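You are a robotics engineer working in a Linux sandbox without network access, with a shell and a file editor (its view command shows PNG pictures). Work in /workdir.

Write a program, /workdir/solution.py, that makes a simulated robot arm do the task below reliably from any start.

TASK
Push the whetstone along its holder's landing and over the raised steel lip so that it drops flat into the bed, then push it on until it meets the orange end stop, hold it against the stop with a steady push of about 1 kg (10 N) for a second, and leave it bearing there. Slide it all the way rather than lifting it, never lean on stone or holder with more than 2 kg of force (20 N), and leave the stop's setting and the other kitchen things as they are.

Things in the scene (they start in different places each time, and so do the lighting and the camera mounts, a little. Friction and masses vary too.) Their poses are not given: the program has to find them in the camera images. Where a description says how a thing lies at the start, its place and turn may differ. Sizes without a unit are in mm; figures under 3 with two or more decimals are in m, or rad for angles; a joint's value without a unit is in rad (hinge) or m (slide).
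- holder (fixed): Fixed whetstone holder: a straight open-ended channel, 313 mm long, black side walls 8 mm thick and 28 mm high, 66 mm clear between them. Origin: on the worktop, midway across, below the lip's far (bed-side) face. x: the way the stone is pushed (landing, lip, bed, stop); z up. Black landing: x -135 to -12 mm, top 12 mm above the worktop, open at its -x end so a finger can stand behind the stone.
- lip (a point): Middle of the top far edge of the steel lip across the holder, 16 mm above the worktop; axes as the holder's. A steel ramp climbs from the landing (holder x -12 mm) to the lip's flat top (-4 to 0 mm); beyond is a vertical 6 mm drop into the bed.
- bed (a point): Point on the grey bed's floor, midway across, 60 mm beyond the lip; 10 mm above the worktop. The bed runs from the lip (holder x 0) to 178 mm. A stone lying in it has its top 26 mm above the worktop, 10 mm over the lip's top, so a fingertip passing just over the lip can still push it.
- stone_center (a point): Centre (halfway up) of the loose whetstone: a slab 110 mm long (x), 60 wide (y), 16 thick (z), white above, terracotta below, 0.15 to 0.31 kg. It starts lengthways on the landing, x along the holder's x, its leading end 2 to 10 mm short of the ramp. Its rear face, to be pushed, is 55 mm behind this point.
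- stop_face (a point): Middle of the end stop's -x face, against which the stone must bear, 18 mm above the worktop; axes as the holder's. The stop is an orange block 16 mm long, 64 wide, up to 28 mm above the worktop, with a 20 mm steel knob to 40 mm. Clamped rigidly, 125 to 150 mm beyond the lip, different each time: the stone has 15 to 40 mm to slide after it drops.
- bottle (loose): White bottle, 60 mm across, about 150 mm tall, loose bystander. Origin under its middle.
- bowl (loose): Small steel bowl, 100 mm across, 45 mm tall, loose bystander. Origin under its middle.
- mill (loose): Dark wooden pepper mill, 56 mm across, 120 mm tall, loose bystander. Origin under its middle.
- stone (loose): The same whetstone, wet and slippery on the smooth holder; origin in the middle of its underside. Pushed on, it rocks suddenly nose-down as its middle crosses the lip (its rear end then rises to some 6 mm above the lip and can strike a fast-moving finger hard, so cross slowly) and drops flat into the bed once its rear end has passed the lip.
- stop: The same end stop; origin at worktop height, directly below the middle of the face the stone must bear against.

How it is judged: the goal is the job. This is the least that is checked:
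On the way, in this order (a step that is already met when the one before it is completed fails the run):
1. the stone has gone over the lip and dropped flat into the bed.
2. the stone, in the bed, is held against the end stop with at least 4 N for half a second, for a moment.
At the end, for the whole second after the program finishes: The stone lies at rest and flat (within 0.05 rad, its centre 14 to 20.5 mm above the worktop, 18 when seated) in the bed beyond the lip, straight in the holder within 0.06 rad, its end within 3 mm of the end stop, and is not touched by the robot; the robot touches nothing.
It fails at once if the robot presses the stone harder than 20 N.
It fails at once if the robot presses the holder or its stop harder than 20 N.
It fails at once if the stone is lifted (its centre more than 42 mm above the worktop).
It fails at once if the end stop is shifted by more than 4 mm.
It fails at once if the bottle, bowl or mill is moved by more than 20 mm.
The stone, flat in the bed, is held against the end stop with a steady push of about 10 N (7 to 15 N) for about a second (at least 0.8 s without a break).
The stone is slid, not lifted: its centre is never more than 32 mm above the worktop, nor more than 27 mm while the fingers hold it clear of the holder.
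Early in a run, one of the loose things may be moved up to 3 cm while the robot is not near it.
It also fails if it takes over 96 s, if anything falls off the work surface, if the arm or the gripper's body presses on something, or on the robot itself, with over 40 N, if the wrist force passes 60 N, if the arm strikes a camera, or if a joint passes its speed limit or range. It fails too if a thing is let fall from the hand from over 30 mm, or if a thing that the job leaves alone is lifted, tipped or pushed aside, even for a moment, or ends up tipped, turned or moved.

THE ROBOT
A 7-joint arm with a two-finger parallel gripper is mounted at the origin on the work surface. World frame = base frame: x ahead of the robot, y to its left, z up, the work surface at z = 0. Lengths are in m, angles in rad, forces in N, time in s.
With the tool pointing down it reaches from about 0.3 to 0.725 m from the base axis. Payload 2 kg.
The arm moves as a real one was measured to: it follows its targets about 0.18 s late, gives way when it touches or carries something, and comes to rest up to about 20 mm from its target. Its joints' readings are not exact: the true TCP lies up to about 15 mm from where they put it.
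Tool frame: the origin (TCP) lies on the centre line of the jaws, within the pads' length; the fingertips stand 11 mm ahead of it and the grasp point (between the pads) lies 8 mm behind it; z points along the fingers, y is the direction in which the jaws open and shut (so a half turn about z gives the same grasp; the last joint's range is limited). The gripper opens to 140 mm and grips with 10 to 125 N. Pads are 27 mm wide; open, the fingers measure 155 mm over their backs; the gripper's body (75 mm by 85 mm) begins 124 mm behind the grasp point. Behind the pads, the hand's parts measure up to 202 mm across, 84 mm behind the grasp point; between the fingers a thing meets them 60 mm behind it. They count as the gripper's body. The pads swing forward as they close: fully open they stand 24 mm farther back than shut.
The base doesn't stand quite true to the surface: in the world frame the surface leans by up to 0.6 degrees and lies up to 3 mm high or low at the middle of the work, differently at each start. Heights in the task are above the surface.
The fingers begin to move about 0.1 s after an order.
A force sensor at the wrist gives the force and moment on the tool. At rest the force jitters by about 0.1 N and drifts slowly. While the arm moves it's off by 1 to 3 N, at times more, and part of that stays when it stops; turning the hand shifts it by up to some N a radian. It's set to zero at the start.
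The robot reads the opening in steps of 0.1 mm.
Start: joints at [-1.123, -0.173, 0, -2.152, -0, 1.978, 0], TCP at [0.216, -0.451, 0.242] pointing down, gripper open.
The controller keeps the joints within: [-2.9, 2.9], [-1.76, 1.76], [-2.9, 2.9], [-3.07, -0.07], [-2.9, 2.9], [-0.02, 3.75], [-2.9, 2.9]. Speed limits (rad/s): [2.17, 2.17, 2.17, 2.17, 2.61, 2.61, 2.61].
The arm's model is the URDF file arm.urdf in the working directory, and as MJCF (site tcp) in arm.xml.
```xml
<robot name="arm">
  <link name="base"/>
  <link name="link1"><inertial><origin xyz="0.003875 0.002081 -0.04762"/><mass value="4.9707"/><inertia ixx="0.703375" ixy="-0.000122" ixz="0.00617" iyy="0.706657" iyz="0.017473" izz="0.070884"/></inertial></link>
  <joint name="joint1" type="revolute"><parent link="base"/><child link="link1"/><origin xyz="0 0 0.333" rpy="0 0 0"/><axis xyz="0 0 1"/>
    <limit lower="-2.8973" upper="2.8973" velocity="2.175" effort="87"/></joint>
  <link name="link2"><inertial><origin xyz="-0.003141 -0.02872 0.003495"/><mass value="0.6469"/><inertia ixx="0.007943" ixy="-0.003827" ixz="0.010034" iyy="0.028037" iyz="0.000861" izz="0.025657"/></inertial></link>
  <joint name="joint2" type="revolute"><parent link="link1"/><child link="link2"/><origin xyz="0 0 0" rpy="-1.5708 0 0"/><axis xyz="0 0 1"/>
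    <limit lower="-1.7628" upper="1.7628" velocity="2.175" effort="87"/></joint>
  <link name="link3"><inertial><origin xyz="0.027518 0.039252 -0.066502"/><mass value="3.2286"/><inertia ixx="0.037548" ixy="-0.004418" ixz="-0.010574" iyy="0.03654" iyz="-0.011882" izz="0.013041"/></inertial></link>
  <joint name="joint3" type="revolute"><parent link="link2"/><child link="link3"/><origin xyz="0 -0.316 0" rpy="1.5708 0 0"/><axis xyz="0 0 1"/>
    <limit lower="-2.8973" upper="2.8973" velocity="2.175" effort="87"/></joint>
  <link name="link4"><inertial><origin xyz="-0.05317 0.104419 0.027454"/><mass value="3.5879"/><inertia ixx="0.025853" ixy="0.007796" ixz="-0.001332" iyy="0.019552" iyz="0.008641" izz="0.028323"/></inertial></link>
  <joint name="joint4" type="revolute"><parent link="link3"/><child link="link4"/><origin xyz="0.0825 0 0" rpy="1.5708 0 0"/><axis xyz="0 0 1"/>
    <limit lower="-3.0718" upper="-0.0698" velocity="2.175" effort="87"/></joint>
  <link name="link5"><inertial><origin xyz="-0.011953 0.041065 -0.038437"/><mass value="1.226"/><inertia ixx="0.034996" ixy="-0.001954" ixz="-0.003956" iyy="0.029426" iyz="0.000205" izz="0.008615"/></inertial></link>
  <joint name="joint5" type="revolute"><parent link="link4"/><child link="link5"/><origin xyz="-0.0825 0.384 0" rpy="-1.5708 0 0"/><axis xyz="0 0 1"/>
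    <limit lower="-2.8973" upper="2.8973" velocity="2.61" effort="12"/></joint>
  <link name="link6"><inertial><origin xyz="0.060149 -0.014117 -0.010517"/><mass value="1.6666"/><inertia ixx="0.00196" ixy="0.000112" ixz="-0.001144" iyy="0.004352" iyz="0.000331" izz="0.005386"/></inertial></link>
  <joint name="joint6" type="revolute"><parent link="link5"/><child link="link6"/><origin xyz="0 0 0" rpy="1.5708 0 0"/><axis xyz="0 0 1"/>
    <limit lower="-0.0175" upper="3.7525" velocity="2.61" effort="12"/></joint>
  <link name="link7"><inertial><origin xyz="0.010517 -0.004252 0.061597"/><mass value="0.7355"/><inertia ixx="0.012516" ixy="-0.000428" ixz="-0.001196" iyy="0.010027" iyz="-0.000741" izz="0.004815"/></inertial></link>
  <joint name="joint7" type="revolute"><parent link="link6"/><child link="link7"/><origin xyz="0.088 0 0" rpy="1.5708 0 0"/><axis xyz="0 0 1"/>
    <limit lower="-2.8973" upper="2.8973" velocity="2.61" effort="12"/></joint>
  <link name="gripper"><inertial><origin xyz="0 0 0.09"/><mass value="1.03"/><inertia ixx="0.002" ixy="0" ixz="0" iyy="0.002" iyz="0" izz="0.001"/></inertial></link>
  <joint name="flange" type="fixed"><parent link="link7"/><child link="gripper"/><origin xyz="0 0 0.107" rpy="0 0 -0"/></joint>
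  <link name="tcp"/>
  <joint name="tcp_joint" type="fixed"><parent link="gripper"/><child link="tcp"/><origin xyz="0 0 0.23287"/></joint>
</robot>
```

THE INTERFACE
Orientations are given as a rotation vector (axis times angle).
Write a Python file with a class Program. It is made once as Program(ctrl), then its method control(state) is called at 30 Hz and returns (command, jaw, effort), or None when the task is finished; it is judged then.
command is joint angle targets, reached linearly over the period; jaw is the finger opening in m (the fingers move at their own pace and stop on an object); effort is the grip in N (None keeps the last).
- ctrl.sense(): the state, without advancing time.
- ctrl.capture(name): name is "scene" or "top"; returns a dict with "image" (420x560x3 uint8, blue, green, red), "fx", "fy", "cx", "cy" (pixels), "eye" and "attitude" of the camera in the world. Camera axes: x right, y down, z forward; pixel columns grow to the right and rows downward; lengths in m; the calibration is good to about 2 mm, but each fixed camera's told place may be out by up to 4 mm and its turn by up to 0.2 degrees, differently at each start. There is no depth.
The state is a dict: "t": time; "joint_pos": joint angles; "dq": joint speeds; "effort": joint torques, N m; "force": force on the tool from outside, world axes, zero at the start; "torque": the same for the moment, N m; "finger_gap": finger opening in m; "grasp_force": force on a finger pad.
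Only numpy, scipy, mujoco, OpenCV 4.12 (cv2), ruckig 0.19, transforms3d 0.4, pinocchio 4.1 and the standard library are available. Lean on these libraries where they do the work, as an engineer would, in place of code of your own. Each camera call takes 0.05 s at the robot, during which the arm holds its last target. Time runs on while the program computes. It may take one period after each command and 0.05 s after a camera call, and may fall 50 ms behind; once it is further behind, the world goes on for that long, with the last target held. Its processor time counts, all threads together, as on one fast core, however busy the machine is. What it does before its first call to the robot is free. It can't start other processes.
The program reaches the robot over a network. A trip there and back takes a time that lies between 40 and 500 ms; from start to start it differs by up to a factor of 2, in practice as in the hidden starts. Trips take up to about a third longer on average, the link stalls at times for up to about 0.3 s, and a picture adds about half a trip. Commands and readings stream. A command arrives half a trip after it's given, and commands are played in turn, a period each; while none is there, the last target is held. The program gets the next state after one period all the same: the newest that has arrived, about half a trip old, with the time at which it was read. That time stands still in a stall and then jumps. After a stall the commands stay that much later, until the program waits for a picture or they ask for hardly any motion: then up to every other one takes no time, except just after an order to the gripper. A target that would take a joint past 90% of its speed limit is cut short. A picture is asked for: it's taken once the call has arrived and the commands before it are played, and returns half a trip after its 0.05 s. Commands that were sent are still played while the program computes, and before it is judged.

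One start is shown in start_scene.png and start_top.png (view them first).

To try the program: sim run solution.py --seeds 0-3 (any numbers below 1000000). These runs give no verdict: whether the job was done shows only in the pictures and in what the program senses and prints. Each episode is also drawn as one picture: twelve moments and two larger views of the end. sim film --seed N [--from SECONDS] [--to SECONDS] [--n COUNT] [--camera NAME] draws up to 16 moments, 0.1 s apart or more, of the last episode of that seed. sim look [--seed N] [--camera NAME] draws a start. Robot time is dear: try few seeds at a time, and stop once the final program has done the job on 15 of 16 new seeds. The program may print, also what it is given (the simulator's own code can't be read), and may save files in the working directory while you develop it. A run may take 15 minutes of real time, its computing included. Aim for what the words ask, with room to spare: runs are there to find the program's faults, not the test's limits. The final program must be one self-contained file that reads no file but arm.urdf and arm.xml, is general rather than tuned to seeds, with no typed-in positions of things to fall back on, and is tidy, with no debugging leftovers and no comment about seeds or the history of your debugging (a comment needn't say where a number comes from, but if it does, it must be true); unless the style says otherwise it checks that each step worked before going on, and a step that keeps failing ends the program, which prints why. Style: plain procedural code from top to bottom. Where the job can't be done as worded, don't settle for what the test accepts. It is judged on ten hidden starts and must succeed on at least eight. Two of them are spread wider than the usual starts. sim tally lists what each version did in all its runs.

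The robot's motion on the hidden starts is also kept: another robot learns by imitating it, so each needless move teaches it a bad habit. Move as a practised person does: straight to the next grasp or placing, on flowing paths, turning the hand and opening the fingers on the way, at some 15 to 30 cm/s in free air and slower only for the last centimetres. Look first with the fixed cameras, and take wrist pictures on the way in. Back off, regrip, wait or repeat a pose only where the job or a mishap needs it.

View /workdir/start_scene.png

View /workdir/start_top.png

```bash
cd /workdir; ls -la; cat arm.xml; sim --help; sim run --help; sim look --help; sim film --help; nproc
```

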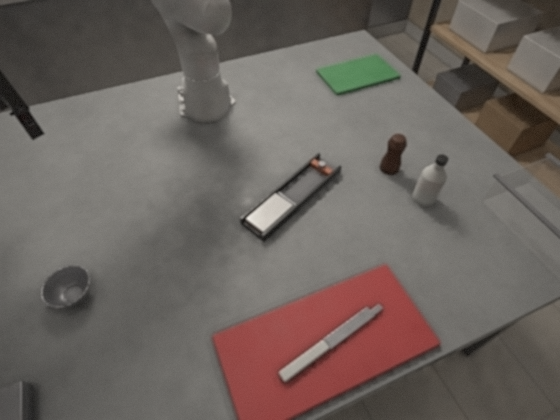

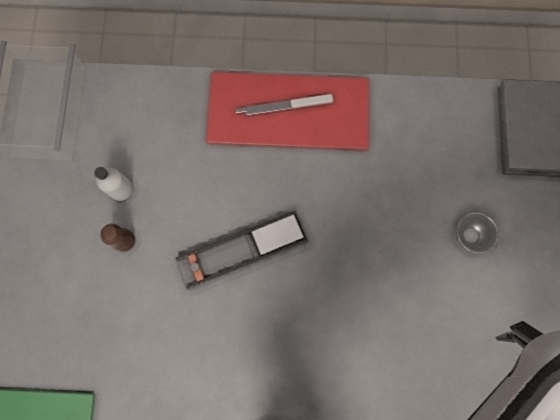

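```text
total 556
drwxr-xr-x  3 agent agent   4096 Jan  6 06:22 .
drwxr-xr-x 23 root  root    4096 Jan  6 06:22 ..
-rw-r--r--  1 agent agent   3564 Jan  1  1970 arm.urdf
-rw-r--r--  1 agent agent   2537 Jan  1  1970 arm.xml
drwxr-xr-x  2 agent agent   4096 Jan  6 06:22 pics
-rw-r--r--  1 agent agent 279601 Jan  1  1970 start_scene.png
-rw-r--r--  1 agent agent 263696 Jan  1  1970 start_top.png
<mujoco model="arm">
  <compiler angle="radian" eulerseq="XYZ"/>
  <worldbody>
    <body name="link1" pos="0 0 0.333" euler="0 0 0">
      <joint name="joint1" axis="0 0 1" range="-2.8973 2.8973" armature="0.187"/>
      <inertial pos="0.003875 0.002081 -0.04762" mass="4.9707" fullinertia="0.703375 0.706657 0.070884 -0.000122 0.00617 0.017473"/>
      <body name="link2" pos="0 0 0" euler="-1.5708 0 0">
        <joint name="joint2" axis="0 0 1" range="-1.7628 1.7628" armature="0.0886"/>
        <inertial pos="-0.003141 -0.02872 0.003495" mass="0.6469" fullinertia="0.007943 0.028037 0.025657 -0.003827 0.010034 0.000861"/>
        <body name="link3" pos="0 -0.316 0" euler="1.5708 0 0">
          <joint name="joint3" axis="0 0 1" range="-2.8973 2.8973" armature="0.0942"/>
          <inertial pos="0.027518 0.039252 -0.066502" mass="3.2286" fullinertia="0.037548 0.03654 0.013041 -0.004418 -0.010574 -0.011882"/>
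          <body name="link4" pos="0.0825 0 0" euler="1.5708 0 0">
            <joint name="joint4" axis="0 0 1" range="-3.0718 -0.0698" armature="0.119"/>
            <inertial pos="-0.05317 0.104419 0.027454" mass="3.5879" fullinertia="0.025853 0.019552 0.028323 0.007796 -0.001332 0.008641"/>
            <body name="link5" pos="-0.0825 0.384 0" euler="-1.5708 0 0">
              <joint name="joint5" axis="0 0 1" range="-2.8973 2.8973" armature="0.0706"/>
              <inertial pos="-0.011953 0.041065 -0.038437" mass="1.226" fullinertia="0.034996 0.029426 0.008615 -0.001954 -0.003956 0.000205"/>
              <body name="link6" pos="0 0 0" euler="1.5708 0 0">
                <joint name="joint6" axis="0 0 1" range="-0.0175 3.7525" armature="0.0382"/>
                <inertial pos="0.060149 -0.014117 -0.010517" mass="1.6666" fullinertia="0.00196 0.004352 0.005386 0.000112 -0.001144 0.000331"/>
                <body name="link7" pos="0.088 0 0" euler="1.5708 0 0">
                  <joint name="joint7" axis="0 0 1" range="-2.8973 2.8973" armature="0.0348"/>
                  <inertial pos="0.010517 -0.004252 0.061597" mass="0.7355" fullinertia="0.012516 0.010027 0.004815 -0.000428 -0.001196 -0.000741"/>
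                  <body name="gripper" pos="0 0 0.107" euler="0 0 -0">
                    <inertial pos="0 0 0.090" mass="1.03" diaginertia="0.002 0.002 0.001"/>
                    <site name="tcp" pos="0 0 0.23287"/>
                  </body>
                </body>
              </body>
            </body>
          </body>
        </body>
      </body>
    </body>
  </worldbody>
</mujoco>usage: sim [-h] {run,look,film,tally} ...

positional arguments:
  {run,look,film,tally}

options:
  -h, --help            show this help message and exit
usage: sim run [-h] [--seeds SEEDS] [--film] program

positional arguments:
  program

options:
  -h, --help     show this help message and exit
  --seeds SEEDS
  --film
usage: sim look [-h] [--seed SEED] [--camera CAMERA]

options:
  -h, --help       show this help message and exit
  --seed SEED
  --camera CAMERA
usage: sim film [-h] [--seed SEED] [--from START] [--to STOP] [--n N]
                [--camera CAMERA]

options:
  -h, --help       show this help message and exit
  --seed SEED
  --from START
  --to STOP
  --n N
  --camera CAMERA
4
```

```bash
cd /workdir; for s in 1 2 3; do sim look --seed $s; done; sim look --seed 1 --camera top; ls pics; sim tally; python -c "import matplotlib; print(matplotlib.__version__)"
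```

```text
picture: /workdir/pics/look_1.png
picture: /workdir/pics/look_2.png
picture: /workdir/pics/look_3.png
picture: /workdir/pics/look_4.png
look_1.png
look_2.png
look_3.png
look_4.png
no runs yet
Traceback (most recent call last):
  File "<string>", line 1, in <module>
    import matplotlib; print(matplotlib.__version__)
    ^^^^^^^^^^^^^^^^^
ModuleNotFoundError: No module named 'matplotlib'
```

View /workdir/pics/look_1.png

View /workdir/pics/look_2.png

View /workdir/pics/look_3.png

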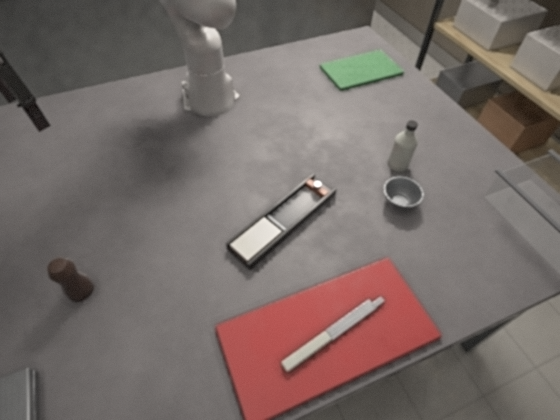

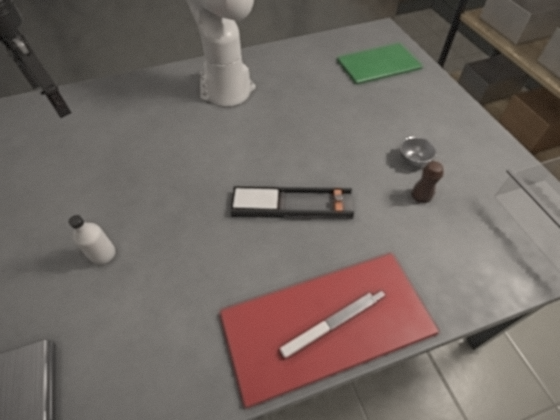

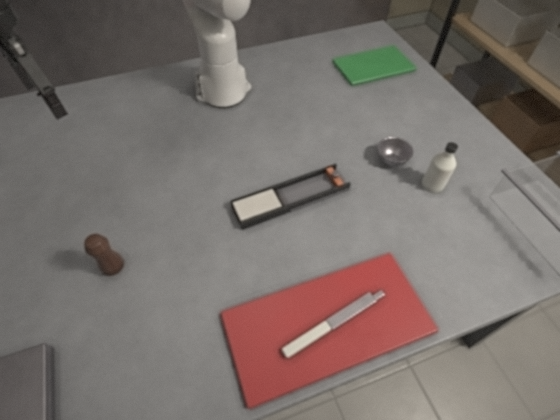

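```bash
cd /workdir; mkdir -p dev data; cat > dev/cap.py <<'E'
import pickle, time, numpy as np
class Program:
    def __init__(s, ctrl):
        s.c=ctrl; s.n=0
    def control(s, st):
        if s.n==0:
            print(st)
            d={k:s.c.capture(k) for k in ('scene','top')}
            print(s.c.sense()['t'])
            for k in d: print(k,{a:b for a,b in d[k].items() if a!='image'})
            pickle.dump(d,open('/workdir/data/cap_%d.pkl'%(time.time()*1000),'wb'))
        s.n+=1
        if s.n>2: return None
        return st['joint_pos'],0.14,None
E
sim run dev/cap.py --seeds 0-5; ls data pics
```

```text
seed 0: ran (2.14 s)
  peaks (forces smoothed over 0.04 s; joint_speed as a share of its limit): {'wrist_N': 0.11, 'joint_speed': 0.0}
  printed:
    {'t': 0.0, 'joint_pos': array([-1.12300437e+00, -1.72831321e-01,  8.40943819e-06, -2.15281440e+00,
            8.80211129e-08,  1.97820574e+00,  8.22117496e-06]), 'dq': array([-0.00260774, -0.00104284, -0.00247056, -0.00057629,  0.00088937,
            0.00362964,  0.00044226]), 'effort': array([ -0.09863335, -25.61166005,  -0.24294436,  24.07608892,
             0.64448804,   2.59691863,   0.05618937]), 'force': array([0., 0., 0.]), 'torque': array([-0.0039634 , -0.00256367, -0.00596158]), 'grasp_force': 0.0, 'finger_gap': 0.140052}
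    0.5917
    scene {'fx': 371.4217240580221, 'fy': 371.4217240580221, 'cx': 278.91288586715535, 'cy': 208.71502001760447, 'eye': array([ 1.03119868, -0.17955657,  0.79978005]), 'attitude': array([-2.11884515, -1.48694788,  0.46794463])}
    top {'fx': 472.918162647377, 'fy': 472.918162647377, 'cx': 273.14876907448456, 'cy': 212.4139377016415, 'eye': array([ 0.299616  , -0.00520727,  1.16558321]), 'attitude': array([-2.08351427,  2.13665859, -0.21351542])}
seed 1: ran (2.42 s)
  peaks (forces smoothed over 0.04 s; joint_speed as a share of its limit): {'wrist_N': 0.07, 'joint_speed': 0.0}
  printed:
    {'t': 0.0, 'joint_pos': array([-1.12299905e+00, -1.72831413e-01,  9.44258784e-07, -2.15282264e+00,
            1.41507833e-06,  1.97821725e+00, -2.24582899e-06]), 'dq': array([-0.00212144, -0.00011185,  0.0029734 ,  0.00221317,  0.00174458,
            0.00220363,  0.00140638]), 'effort': array([  0.16583197, -25.6271578 ,   0.07877609,  24.11395943,
             0.69088817,   2.60755635,   0.05472334]), 'force': array([0., 0., 0.]), 'torque': array([ 0.00588295, -0.01345991,  0.00398225]), 'grasp_force': 0.0, 'finger_gap': 0.140052}
    0.7583
    scene {'fx': 371.4217240580221, 'fy': 371.4217240580221, 'cx': 278.91288586715535, 'cy': 208.71502001760447, 'eye': array([ 1.03927089, -0.19668461,  0.75754303]), 'attitude': array([-2.12223314, -1.41076303,  0.48068552])}
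    top {'fx': 472.918162647377, 'fy': 472.918162647377, 'cx': 273.14876907448456, 'cy': 212.4139377016415, 'eye': array([0.29421137, 0.01174854, 1.18742325]), 'attitude': array([-2.06723704,  2.1543785 , -0.21541608])}
seed 2: ran (2.09 s)
  peaks (forces smoothed over 0.04 s; joint_speed as a share of its limit): {'wrist_N': 0.09, 'joint_speed': 0.0}
  printed:
    {'t': 0.0, 'joint_pos': array([-1.12299203e+00, -1.72825563e-01,  4.47250944e-06, -2.15281447e+00,
           -4.38099664e-06,  1.97822447e+00,  1.29946764e-06]), 'dq': array([ 0.00138794,  0.0011195 ,  0.00123358, -0.00183855,  0.00092035,
            0.00077136,  0.00028658]), 'effort': array([-1.60162880e-01, -2.55965728e+01, -3.55617508e-01,  2.40775706e+01,
            6.53471522e-01,  2.60073761e+00,  1.18091533e-02]), 'force': array([0., 0., 0.]), 'torque': array([ 0.0014816 ,  0.0077296 , -0.00420983]), 'grasp_force': 0.0, 'finger_gap': 0.140052}
    0.5417
    scene {'fx': 371.4217240580221, 'fy': 371.4217240580221, 'cx': 278.91288586715535, 'cy': 208.71502001760447, 'eye': array([ 1.04962178, -0.17600645,  0.78503509]), 'attitude': array([-2.11537924, -1.4993593 ,  0.49127856])}
    top {'fx': 472.918162647377, 'fy': 472.918162647377, 'cx': 273.14876907448456, 'cy': 212.4139377016415, 'eye': array([0.29196821, 0.02076621, 1.18775033]), 'attitude': array([-1.9970294 ,  2.22262402, -0.23214736])}
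seed 3: ran (2.18 s)
  peaks (forces smoothed over 0.04 s; joint_speed as a share of its limit): {'wrist_N': 0.11, 'joint_speed': 0.0}
  printed:
    {'t': 0.0, 'joint_pos': array([-1.12297800e+00, -1.72847959e-01, -8.10056115e-07, -2.15283030e+00,
            8.53197055e-06,  1.97821232e+00,  3.06507835e-06]), 'dq': array([ 1.03172147e-04,  1.38480011e-03, -7.81785152e-04, -1.26453721e-03,
           -1.31150690e-04, -1.91654084e-03,  3.25689275e-05]), 'effort': array([ -0.25677917, -25.78379736,  -0.49723996,  23.99908765,
             0.64441203,   2.60760585,   0.06483994]), 'force': array([0., 0., 0.]), 'torque': array([-0.00391536, -0.00544305, -0.00832338]), 'grasp_force': 0.0, 'finger_gap': 0.140052}
    0.6
    scene {'fx': 371.4217240580221, 'fy': 371.4217240580221, 'cx': 278.91288586715535, 'cy': 208.71502001760447, 'eye': array([ 1.04175776, -0.18871717,  0.78933669]), 'attitude': array([-2.12610651, -1.48397243,  0.4724394 ])}
    top {'fx': 472.918162647377, 'fy': 472.918162647377, 'cx': 273.14876907448456, 'cy': 212.4139377016415, 'eye': array([0.29553375, 0.00866839, 1.18538534]), 'attitude': array([-2.13960624,  2.09277347, -0.18879524])}
seed 4: ran (2.64 s)
  peaks (forces smoothed over 0.04 s; joint_speed as a share of its limit): {'wrist_N': 0.07, 'joint_speed': 0.0}
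  printed:
    {'t': 0.0, 'joint_pos': array([-1.12299759e+00, -1.72837647e-01,  2.92065187e-06, -2.15281865e+00,
            2.58280406e-06,  1.97821262e+00, -8.45666671e-06]), 'dq': array([-7.62218611e-04, -1.62384464e-03, -1.20049241e-03,  2.56325814e-04,
            9.32969123e-04, -1.59655381e-04,  3.83640355e-05]), 'effort': array([ 1.34486373e-01, -2.57598251e+01, -2.36745417e-02,  2.40604373e+01,
            6.43348161e-01,  2.64376227e+00,  8.81307865e-04]), 'force': array([0., 0., 0.]), 'torque': array([ 0.01545998, -0.011104  ,  0.01660225]), 'grasp_force': 0.0, 'finger_gap': 0.140052}
    0.9333
    scene {'fx': 371.4217240580221, 'fy': 371.4217240580221, 'cx': 278.91288586715535, 'cy': 208.71502001760447, 'eye': array([ 1.05198046, -0.15937363,  0.78526098]), 'attitude': array([-2.09821639, -1.46416276,  0.51328756])}
    top {'fx': 472.918162647377, 'fy': 472.918162647377, 'cx': 273.14876907448456, 'cy': 212.4139377016415, 'eye': array([2.92036280e-01, 3.89330285e-04, 1.19425321e+00]), 'attitude': array([-2.20186201,  2.01130402, -0.21807193])}
seed 5: ran (2.29 s)
  peaks (forces smoothed over 0.04 s; joint_speed as a share of its limit): {'wrist_N': 0.1, 'joint_speed': 0.0}
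  printed:
    {'t': 0.0, 'joint_pos': array([-1.12299667e+00, -1.72822832e-01,  1.59942501e-06, -2.15281770e+00,
            3.53979111e-06,  1.97821280e+00, -1.01612876e-05]), 'dq': array([-1.34546006e-03, -1.76623292e-03,  4.36558073e-04,  3.51842428e-05,
            1.03154838e-03, -3.22734602e-03, -1.26790989e-03]), 'effort': array([ -0.10438561, -25.57305477,  -0.28274914,  24.03366319,
             0.62794637,   2.59597478,   0.07319036]), 'force': array([0., 0., 0.]), 'torque': array([-0.00130655,  0.00349721,  0.00560606]), 'grasp_force': 0.0, 'finger_gap': 0.140052}
    0.6917
    scene {'fx': 371.4217240580221, 'fy': 371.4217240580221, 'cx': 278.91288586715535, 'cy': 208.71502001760447, 'eye': array([ 1.03657789, -0.1953036 ,  0.78223987]), 'attitude': array([-2.11236495, -1.47403636,  0.4562115 ])}
    top {'fx': 472.918162647377, 'fy': 472.918162647377, 'cx': 273.14876907448456, 'cy': 212.4139377016415, 'eye': array([0.29351505, 0.01348438, 1.17617734]), 'attitude': array([-1.99627906,  2.22661214, -0.21448951])}
seed 0 drawn, picture: /workdir/pics/film_6_0.png
seed 1 drawn, picture: /workdir/pics/film_6_1.png
seed 2 drawn, picture: /workdir/pics/film_6_2.png
seed 3 drawn, picture: /workdir/pics/film_6_3.png
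seed 4 drawn, picture: /workdir/pics/film_6_4.png
seed 5 drawn, picture: /workdir/pics/film_6_5.png
6 run
data:
cap_1799216687691.pkl
cap_1799216688151.pkl
cap_1799216688276.pkl
cap_1799216689269.pkl
cap_1799216696359.pkl
cap_1799216696484.pkl

pics:
film_6_0.png
film_6_1.png
film_6_2.png
film_6_3.png
film_6_4.png
film_6_5.png
look_1.png
look_2.png
look_3.png
look_4.png
```

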